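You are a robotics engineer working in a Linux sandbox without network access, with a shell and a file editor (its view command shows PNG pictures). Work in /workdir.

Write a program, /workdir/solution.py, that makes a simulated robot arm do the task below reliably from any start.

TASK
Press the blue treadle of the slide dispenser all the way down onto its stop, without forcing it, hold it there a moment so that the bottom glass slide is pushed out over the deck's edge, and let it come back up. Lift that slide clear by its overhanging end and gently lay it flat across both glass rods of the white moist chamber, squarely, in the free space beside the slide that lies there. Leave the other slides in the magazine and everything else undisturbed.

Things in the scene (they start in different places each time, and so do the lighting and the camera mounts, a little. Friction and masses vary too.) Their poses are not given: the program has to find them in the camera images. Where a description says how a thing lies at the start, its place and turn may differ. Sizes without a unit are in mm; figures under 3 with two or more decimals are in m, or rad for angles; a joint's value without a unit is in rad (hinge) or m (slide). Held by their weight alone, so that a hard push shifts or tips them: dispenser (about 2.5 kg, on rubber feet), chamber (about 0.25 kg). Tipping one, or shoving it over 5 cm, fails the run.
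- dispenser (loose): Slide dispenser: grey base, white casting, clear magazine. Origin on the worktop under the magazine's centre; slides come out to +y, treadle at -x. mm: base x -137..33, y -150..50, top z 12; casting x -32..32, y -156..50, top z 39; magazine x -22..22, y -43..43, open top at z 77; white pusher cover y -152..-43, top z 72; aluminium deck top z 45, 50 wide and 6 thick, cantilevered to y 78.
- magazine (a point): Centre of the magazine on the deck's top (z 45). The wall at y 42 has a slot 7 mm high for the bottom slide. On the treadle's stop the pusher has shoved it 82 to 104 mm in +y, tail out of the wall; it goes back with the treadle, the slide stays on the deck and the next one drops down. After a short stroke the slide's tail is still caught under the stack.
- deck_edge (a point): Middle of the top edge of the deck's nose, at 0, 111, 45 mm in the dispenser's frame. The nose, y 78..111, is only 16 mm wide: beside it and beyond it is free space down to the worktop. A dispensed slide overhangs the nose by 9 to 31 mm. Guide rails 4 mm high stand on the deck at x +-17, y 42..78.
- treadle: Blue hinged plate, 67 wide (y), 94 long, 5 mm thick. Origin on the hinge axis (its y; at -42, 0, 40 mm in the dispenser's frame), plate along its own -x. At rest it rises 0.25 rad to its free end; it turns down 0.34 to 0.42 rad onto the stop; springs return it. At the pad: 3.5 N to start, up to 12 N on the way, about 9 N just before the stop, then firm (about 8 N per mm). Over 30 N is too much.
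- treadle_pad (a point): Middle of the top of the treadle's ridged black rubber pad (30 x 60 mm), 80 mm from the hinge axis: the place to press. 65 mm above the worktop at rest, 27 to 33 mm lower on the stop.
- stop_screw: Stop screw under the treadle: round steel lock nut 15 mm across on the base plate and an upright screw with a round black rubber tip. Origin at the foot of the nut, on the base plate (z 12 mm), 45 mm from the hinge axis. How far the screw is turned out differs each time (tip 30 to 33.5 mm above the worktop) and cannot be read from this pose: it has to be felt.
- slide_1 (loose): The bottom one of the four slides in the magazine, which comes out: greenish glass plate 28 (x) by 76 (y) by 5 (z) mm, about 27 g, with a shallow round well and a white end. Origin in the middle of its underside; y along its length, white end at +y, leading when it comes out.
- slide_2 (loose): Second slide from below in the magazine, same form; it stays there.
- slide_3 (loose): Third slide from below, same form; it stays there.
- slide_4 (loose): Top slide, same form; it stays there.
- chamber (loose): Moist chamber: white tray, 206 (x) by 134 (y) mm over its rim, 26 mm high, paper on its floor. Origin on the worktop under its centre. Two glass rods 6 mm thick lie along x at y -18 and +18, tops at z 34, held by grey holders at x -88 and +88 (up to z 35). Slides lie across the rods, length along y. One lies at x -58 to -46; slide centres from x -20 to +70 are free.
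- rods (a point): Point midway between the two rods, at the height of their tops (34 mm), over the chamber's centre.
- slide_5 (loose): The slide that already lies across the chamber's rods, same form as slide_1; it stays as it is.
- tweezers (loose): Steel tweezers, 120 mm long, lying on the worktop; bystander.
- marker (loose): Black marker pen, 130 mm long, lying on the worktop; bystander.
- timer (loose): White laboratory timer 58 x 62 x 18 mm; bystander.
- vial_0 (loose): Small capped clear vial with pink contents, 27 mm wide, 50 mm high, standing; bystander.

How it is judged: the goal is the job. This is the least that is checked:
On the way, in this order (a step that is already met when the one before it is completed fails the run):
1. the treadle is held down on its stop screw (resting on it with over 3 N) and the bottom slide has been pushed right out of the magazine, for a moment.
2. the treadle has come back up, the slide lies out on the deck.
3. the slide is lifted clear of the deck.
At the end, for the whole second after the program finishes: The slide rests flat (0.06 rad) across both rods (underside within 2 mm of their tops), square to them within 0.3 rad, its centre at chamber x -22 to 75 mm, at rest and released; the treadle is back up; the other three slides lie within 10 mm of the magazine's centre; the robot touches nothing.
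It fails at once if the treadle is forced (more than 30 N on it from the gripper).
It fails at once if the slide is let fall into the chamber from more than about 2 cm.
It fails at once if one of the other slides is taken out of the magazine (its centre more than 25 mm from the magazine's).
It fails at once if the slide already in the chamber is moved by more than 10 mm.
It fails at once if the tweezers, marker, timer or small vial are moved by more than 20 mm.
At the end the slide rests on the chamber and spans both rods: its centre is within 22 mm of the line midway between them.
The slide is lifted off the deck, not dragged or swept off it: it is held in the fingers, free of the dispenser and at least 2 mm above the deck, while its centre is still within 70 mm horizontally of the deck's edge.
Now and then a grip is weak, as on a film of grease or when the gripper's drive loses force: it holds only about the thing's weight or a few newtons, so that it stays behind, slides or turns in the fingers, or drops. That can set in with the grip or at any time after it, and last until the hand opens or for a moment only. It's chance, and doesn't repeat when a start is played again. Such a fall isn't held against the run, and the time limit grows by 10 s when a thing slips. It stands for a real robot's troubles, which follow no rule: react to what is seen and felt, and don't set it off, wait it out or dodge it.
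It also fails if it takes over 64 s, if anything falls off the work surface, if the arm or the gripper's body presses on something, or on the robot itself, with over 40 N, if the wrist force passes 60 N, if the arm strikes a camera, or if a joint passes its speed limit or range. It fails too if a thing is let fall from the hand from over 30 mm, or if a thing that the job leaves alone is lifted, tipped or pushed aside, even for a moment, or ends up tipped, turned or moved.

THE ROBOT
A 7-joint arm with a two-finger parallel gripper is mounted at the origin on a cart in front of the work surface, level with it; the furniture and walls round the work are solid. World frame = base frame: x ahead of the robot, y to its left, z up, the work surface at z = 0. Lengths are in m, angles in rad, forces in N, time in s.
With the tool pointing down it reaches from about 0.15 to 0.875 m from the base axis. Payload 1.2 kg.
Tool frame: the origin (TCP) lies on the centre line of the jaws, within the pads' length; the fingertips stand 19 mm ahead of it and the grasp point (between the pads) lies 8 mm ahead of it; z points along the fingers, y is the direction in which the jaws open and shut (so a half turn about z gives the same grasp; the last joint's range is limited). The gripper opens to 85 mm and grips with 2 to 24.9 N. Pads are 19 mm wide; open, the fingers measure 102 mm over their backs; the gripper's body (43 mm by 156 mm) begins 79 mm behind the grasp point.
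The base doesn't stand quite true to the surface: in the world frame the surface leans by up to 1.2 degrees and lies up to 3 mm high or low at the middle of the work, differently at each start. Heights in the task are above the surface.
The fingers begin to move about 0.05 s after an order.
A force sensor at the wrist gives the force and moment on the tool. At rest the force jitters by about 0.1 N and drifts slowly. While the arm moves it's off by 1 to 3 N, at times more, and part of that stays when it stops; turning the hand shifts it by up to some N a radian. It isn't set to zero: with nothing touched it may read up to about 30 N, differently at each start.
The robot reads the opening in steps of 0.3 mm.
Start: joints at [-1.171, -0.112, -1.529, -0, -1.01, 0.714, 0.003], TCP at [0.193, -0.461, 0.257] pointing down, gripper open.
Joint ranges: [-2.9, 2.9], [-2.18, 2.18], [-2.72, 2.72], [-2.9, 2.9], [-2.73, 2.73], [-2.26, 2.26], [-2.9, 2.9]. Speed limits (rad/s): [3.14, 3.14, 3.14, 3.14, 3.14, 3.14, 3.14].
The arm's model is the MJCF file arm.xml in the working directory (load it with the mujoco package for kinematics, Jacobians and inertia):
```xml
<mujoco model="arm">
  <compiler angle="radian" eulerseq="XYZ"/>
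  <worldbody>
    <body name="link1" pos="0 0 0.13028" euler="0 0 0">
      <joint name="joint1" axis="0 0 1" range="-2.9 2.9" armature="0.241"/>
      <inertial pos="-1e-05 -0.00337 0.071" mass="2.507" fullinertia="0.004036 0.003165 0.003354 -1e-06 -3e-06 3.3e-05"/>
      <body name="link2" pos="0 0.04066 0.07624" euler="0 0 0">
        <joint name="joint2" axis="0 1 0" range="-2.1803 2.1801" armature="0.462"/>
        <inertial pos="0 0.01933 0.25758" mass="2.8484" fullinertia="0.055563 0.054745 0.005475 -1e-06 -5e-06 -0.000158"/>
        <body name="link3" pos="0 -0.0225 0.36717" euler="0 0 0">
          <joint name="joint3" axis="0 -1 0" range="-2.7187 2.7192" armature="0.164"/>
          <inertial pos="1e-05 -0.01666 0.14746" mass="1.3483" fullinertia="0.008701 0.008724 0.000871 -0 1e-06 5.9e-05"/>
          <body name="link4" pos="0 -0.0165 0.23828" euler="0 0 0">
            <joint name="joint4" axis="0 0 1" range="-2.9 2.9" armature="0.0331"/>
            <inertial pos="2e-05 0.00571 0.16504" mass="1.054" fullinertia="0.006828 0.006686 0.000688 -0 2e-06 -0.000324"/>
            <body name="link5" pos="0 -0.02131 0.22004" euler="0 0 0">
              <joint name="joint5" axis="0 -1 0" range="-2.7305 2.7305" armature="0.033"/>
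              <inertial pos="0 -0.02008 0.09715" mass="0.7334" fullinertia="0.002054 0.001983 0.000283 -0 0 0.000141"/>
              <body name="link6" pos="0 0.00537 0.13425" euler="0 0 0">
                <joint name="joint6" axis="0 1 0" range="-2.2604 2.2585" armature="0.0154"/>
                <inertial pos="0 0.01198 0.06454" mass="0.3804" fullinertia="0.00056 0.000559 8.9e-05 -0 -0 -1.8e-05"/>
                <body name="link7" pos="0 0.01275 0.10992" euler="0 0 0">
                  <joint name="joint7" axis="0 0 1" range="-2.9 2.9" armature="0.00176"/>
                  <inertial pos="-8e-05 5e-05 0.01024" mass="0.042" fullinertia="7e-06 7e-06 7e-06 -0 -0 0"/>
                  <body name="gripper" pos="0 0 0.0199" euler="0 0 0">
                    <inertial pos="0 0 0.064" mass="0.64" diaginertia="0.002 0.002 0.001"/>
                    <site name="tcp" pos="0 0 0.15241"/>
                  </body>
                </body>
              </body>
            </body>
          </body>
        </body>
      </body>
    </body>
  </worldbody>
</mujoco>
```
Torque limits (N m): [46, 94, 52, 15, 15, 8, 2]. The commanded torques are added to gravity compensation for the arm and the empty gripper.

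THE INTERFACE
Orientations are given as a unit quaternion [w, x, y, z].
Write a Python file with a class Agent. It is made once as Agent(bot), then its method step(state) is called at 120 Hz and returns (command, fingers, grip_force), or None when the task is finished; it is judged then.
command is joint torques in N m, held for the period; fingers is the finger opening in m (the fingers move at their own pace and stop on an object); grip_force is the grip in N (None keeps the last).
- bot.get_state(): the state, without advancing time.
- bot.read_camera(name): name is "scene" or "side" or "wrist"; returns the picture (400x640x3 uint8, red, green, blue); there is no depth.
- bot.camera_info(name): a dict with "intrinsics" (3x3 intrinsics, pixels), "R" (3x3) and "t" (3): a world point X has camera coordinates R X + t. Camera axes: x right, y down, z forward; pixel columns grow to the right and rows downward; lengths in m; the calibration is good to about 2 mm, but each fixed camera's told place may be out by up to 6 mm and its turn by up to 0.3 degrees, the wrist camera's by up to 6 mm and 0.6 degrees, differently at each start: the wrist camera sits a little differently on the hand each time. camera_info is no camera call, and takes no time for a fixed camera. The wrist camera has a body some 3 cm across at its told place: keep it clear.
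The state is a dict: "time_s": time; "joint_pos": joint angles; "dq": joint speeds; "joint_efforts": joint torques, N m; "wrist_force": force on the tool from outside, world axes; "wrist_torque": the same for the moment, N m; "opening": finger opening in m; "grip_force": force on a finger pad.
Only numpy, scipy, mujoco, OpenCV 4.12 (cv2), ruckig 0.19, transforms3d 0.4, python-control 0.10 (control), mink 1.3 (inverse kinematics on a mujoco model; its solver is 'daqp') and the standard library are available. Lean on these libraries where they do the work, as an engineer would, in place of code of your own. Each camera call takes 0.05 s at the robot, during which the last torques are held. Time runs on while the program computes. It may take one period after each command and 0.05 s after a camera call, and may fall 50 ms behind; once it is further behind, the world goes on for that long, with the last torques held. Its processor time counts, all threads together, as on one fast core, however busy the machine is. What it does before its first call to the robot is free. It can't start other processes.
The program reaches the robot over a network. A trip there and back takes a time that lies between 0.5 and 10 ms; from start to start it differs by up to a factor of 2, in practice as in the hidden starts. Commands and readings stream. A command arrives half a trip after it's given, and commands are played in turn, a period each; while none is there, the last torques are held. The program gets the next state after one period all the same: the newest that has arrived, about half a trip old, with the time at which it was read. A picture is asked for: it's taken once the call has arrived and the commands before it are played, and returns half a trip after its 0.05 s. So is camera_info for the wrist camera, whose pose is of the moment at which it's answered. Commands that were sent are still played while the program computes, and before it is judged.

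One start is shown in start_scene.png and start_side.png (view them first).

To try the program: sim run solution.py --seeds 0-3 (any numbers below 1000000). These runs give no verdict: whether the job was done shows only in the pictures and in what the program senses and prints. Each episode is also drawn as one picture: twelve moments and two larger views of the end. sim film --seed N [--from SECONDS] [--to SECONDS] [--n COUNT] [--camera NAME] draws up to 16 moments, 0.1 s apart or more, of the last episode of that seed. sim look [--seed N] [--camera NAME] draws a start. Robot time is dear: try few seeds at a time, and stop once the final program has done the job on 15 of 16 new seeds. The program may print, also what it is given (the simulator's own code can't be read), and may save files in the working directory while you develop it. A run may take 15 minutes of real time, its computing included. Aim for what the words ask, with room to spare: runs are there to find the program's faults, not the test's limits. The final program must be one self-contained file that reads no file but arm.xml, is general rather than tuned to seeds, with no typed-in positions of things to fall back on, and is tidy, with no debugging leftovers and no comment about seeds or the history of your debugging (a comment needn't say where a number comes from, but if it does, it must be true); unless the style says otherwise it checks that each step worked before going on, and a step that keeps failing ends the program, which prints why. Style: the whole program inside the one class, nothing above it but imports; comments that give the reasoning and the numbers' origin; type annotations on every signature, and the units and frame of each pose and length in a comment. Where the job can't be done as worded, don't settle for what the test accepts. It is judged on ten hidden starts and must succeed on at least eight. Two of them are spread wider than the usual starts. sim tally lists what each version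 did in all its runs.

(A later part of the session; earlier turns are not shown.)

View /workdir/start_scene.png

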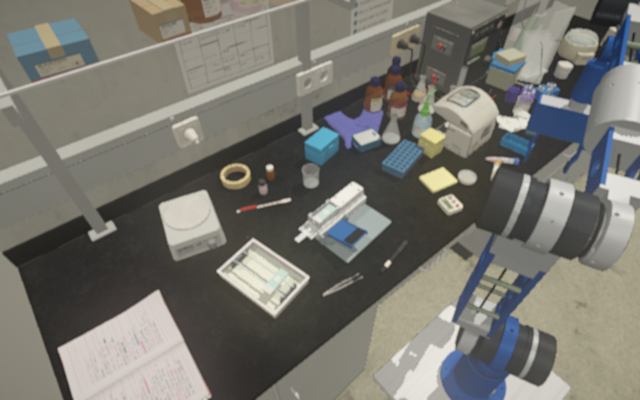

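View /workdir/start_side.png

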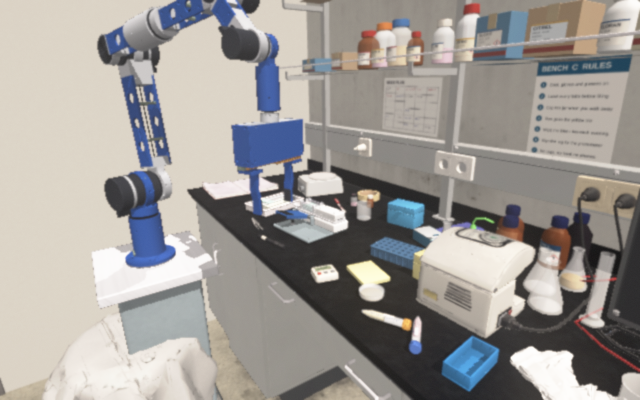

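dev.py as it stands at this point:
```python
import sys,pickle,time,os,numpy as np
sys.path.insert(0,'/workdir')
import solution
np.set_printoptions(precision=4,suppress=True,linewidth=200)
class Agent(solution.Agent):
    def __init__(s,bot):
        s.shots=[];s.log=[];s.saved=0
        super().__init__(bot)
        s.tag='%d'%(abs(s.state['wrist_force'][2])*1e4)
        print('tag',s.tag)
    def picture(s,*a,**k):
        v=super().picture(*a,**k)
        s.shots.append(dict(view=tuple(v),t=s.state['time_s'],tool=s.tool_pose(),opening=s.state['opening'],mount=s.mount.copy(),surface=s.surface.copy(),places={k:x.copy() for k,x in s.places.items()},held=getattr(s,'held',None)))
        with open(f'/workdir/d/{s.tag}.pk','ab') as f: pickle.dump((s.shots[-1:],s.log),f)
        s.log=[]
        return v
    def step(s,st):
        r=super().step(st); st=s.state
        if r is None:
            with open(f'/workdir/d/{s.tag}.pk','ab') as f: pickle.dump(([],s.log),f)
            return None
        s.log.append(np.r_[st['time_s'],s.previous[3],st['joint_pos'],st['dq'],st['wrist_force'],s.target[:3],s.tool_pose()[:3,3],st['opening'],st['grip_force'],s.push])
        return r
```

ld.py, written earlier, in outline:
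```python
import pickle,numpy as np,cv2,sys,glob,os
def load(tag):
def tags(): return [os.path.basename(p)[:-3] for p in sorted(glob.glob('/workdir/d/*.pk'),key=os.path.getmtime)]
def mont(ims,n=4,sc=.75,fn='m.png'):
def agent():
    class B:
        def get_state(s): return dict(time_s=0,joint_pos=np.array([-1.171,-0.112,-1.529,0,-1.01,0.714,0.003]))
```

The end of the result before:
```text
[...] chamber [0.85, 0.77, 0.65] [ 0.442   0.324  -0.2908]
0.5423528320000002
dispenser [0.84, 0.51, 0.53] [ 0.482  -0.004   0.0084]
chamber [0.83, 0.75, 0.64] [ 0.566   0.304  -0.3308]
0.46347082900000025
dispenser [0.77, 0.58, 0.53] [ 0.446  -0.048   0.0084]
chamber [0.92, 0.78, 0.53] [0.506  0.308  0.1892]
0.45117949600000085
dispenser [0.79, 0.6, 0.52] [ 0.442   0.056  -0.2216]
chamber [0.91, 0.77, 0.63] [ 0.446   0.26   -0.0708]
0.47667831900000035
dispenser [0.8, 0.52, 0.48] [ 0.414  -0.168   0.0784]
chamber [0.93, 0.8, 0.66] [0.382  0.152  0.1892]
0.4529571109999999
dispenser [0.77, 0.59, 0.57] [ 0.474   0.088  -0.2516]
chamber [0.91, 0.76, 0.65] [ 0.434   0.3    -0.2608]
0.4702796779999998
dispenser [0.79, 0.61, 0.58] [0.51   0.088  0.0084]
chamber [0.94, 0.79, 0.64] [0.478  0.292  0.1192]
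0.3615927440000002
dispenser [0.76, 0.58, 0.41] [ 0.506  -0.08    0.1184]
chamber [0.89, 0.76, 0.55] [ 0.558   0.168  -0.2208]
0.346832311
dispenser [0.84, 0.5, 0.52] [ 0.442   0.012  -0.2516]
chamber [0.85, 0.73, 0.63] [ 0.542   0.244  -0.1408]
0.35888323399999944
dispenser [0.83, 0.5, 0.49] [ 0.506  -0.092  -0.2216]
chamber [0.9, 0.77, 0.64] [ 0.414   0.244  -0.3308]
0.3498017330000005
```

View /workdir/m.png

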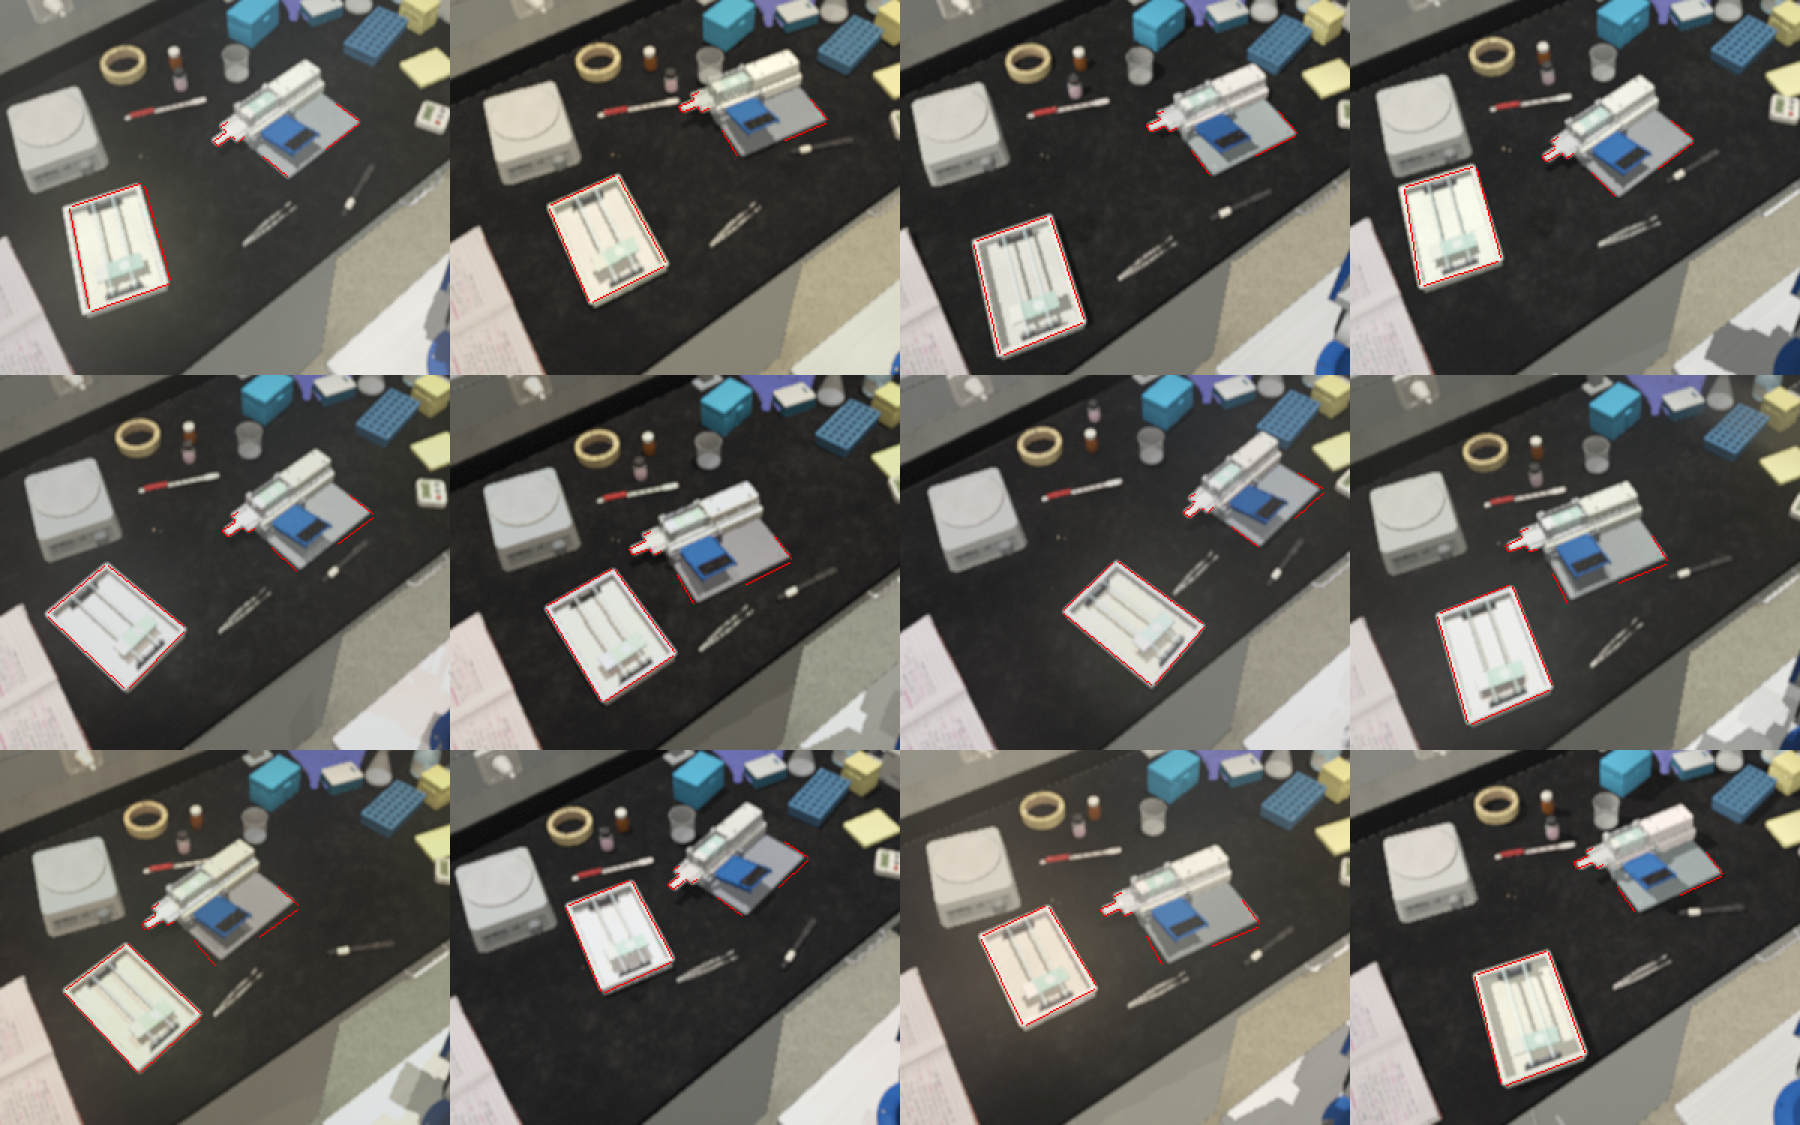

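```bash
cd /workdir; sim run dev.py --seeds 0; python ld.py
```

View /workdir/m.png

View /workdir/g.png

```text
seed 0: ran (26.3 s, 0.23 s of it while the program computed)
  peaks (forces smoothed over 0.04 s; joint_speed as a share of its limit): {'wrist_N': 18.6, 'joint_speed': 0.66}
  printed:
    tag 244035
    dispenser [0.86, 0.5, 0.49] [ 0.49   -0.06    0.0484]
    chamber [0.85, 0.74, 0.57] [ 0.51    0.3    -0.3308]
    dispenser 0.7038551683847856 [ 0.5709 -0.0474  0.0484]
    adj [-0.0017  0.0159 -0.0382] [-1.1073 -3.9951 -2.3218] [ 0.2522 -5.5579 21.1268] -0.09596136066262753 [ 0.5701 -0.0525  0.0598  0.51    0.3    -0.3308] [110] 0.16149514940693716
    chamber 0.45430734620544017 [ 0.492   0.315  -0.3308]
    adj [-0.0017  0.0172 -0.0423] [-1.1103 -4.0066 -2.346 ] [ 0.279  -5.5475 21.2388] -0.09928768942542986 [ 0.5701 -0.0525  0.0597  0.492   0.315  -0.3308] [110, 0] 0.17095772458842215
    adj [2.037  5.3152 1.4911] [-0.6666 -4.8392  1.4449] [ 3.6365 -0.7897 27.5605] -0.11373643632470966 [ 0.5744 -0.0542  0.0606  0.488   0.3191 -0.3121] [110, 18, 37] 0.18443279644226548
    adj [ 2.8797  3.0579 -0.0499] [-2.8668 -7.5954 -6.7828] [ 2.29   -2.0744 25.0326] -0.12552852202383447 [ 0.5742 -0.0544  0.0599  0.4878  0.3191 -0.314 ] [110, 17, 37, 95] 0.1960920721429449
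    press 16.20997987324501 0.03368619480120043 0.03306196654693276 13.301079571927971
    slide 0.138 [ 0.0002  0.1001  0.001  -0.0431] 47 0.11921573869183306
    grip 0.027492 19.99994158744812
    down False [25.1431  3.1483 31.2778]
seed 0 drawn, picture: /workdir/pics/film_5_0.png
1 run
```

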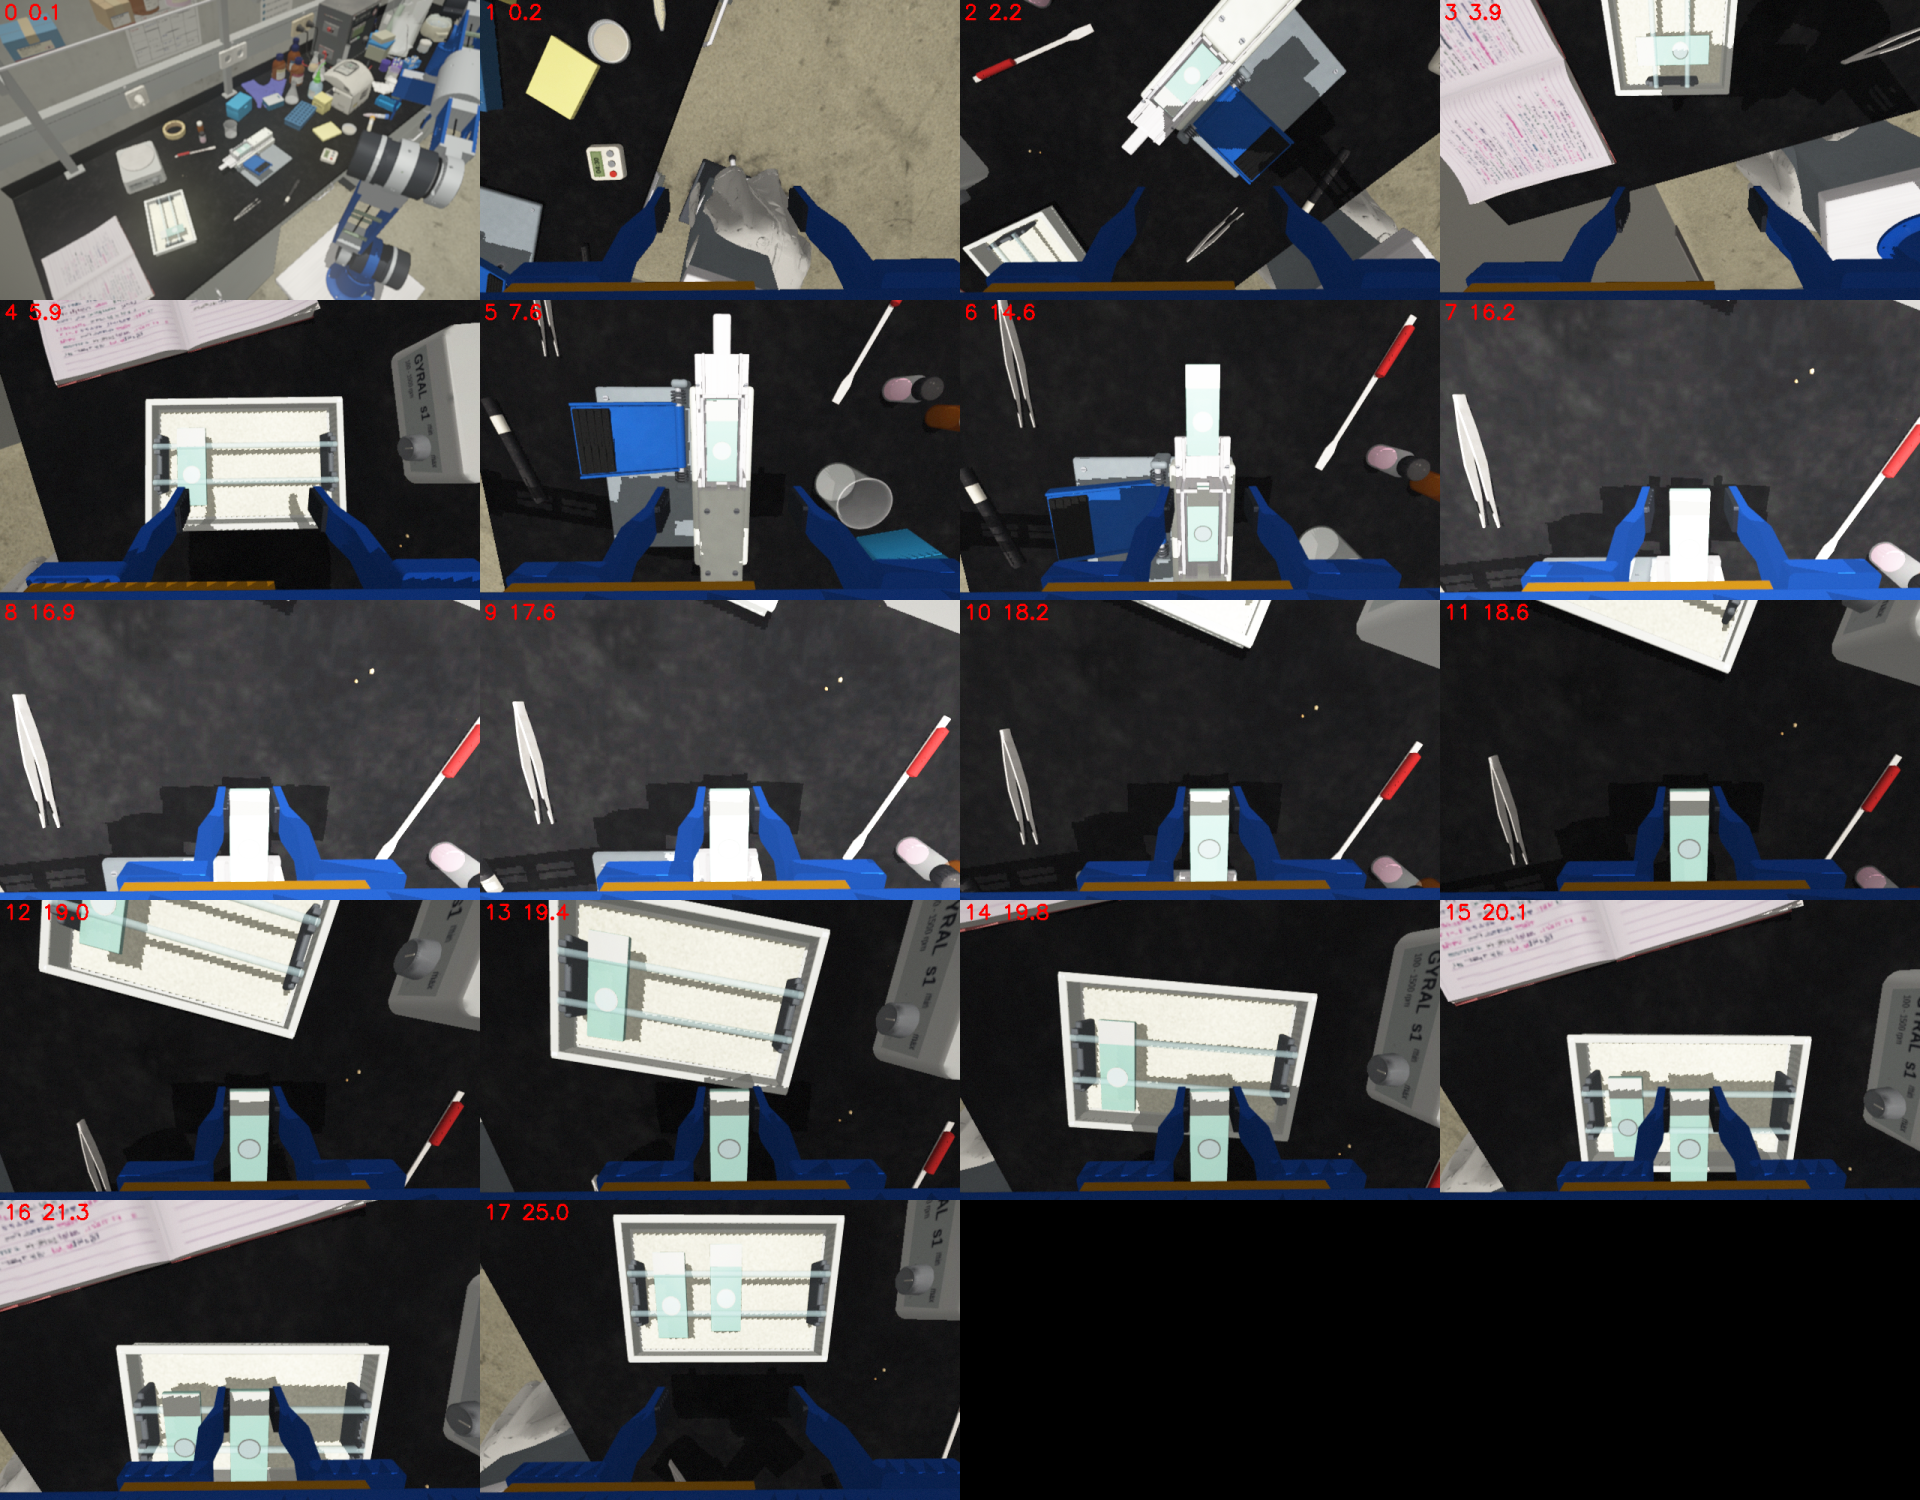

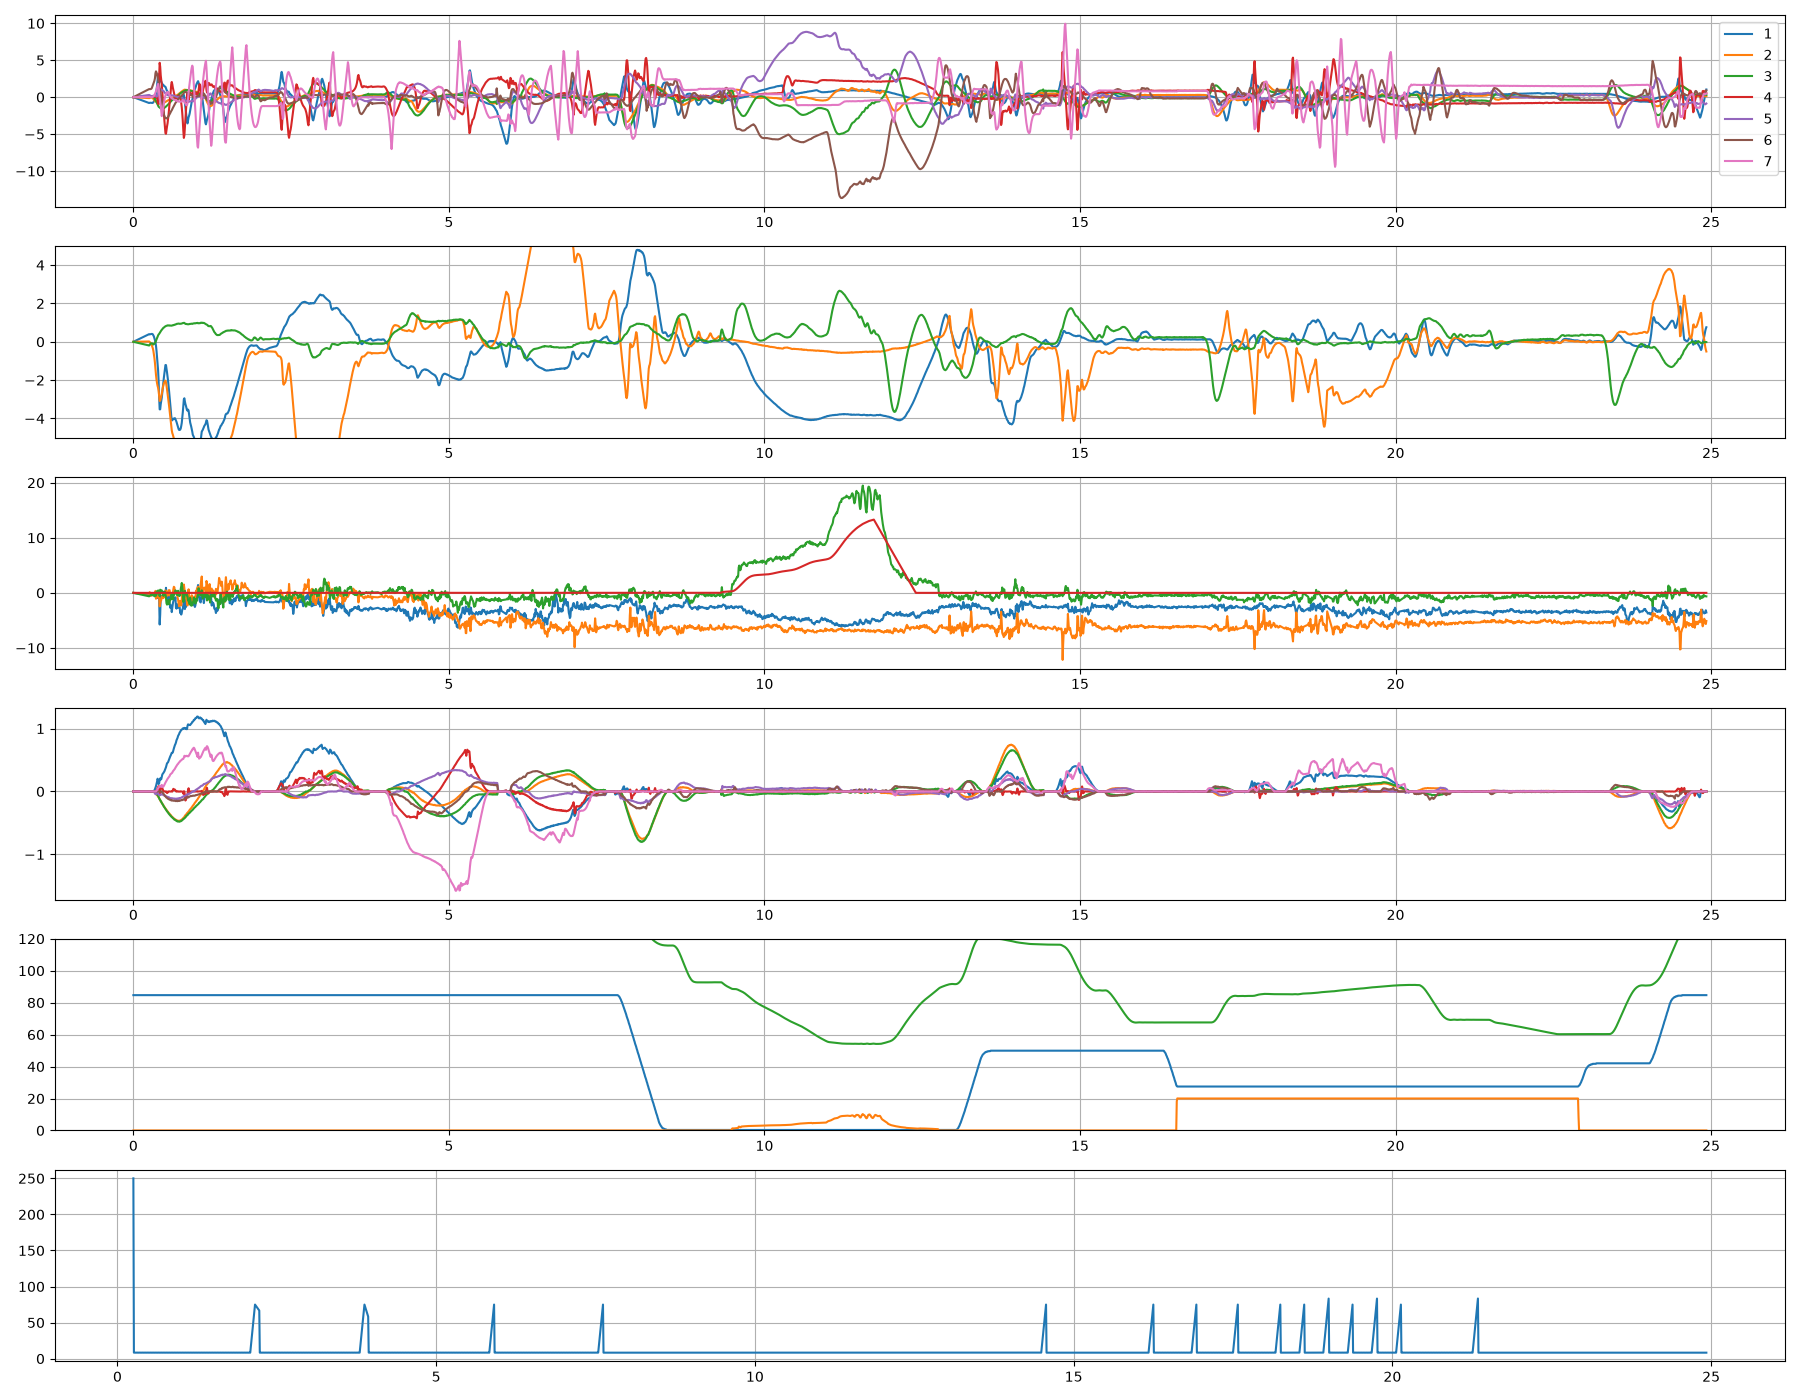

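```bash
cd /workdir; cat > t2.py <<'E'
from ld import *
a=agent();S,L=load(sys.argv[1]);idx=eval(sys.argv[2]);f=S[-1];a.mount=f['mount'];a.surface=f['surface'];a.places=f['places']
a.sightings=[(n,a.View(*S[i]['view'])) for i,n in idx]
for k in range(3):a.adjust()
o=[]
for n,v in a.sightings:
    E=a.DISPENSER_EDGES if n=='dispenser' else a.CHAMBER_EDGES
    im=cv2.resize(v.image,None,fx=2,fy=2)
    P,px,nn=a.trace(v,a.frame(n),E,3)
    for e in E:
        p=a.project(v,a.apply(a.frame(n),np.array([[e[0],e[1],e[4]],[e[2],e[3],e[4]]])/1e3));cv2.line(im,*[tuple(x) for x in (p*2+.5).round().astype(int).tolist()],(255,0,0))
    q=a.project(v,a.apply(a.frame(n),P));r=((px-q)*nn).sum(1)
    for p,d in zip(q,nn*r[:,None]): cv2.line(im,tuple((p*2).astype(int).tolist()),tuple(((p+d*20)*2).astype(int).tolist()),(0,255,0))
    o.append(im[:700,200:1100])
mont(o,3,.75)
E
python t2.py 244035 "[(2,'dispenser'),(4,'chamber'),(5,'dispenser'),(17,'chamber'),(16,'chamber'),(14,'chamber')]"
```

View /workdir/m.png

```text
adj [3.0984 2.3027 4.607 ] [ 13.6899 -11.9923  -6.6137] [ 6.8985 -2.3396 24.8499] -0.14125266106073686 [ 0.5746 -0.0541  0.0768  0.4881  0.3175 -0.2999] [110, 38, 95, 42, 8, 23] 0.2554026470653314
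adj [3.2902 2.8779 4.5612] [ 27.6212 -15.5626  -5.8489] [ 6.3937 -3.1576 24.9504] -0.16290400398566998 [ 0.575  -0.0538  0.0908  0.4876  0.3176 -0.2857] [110, 38, 95, 42, 8, 22] 0.2543760377915755
adj [3.0426 2.213  4.6402] [  7.6908 -10.5822  -6.3925] [ 6.7868 -2.7495 24.8889] -0.15169293552076493 [ 0.5745 -0.0543  0.0706  0.4858  0.3182 -0.3063] [110, 38, 95, 42, 8, 24] 0.2548481848449037
```

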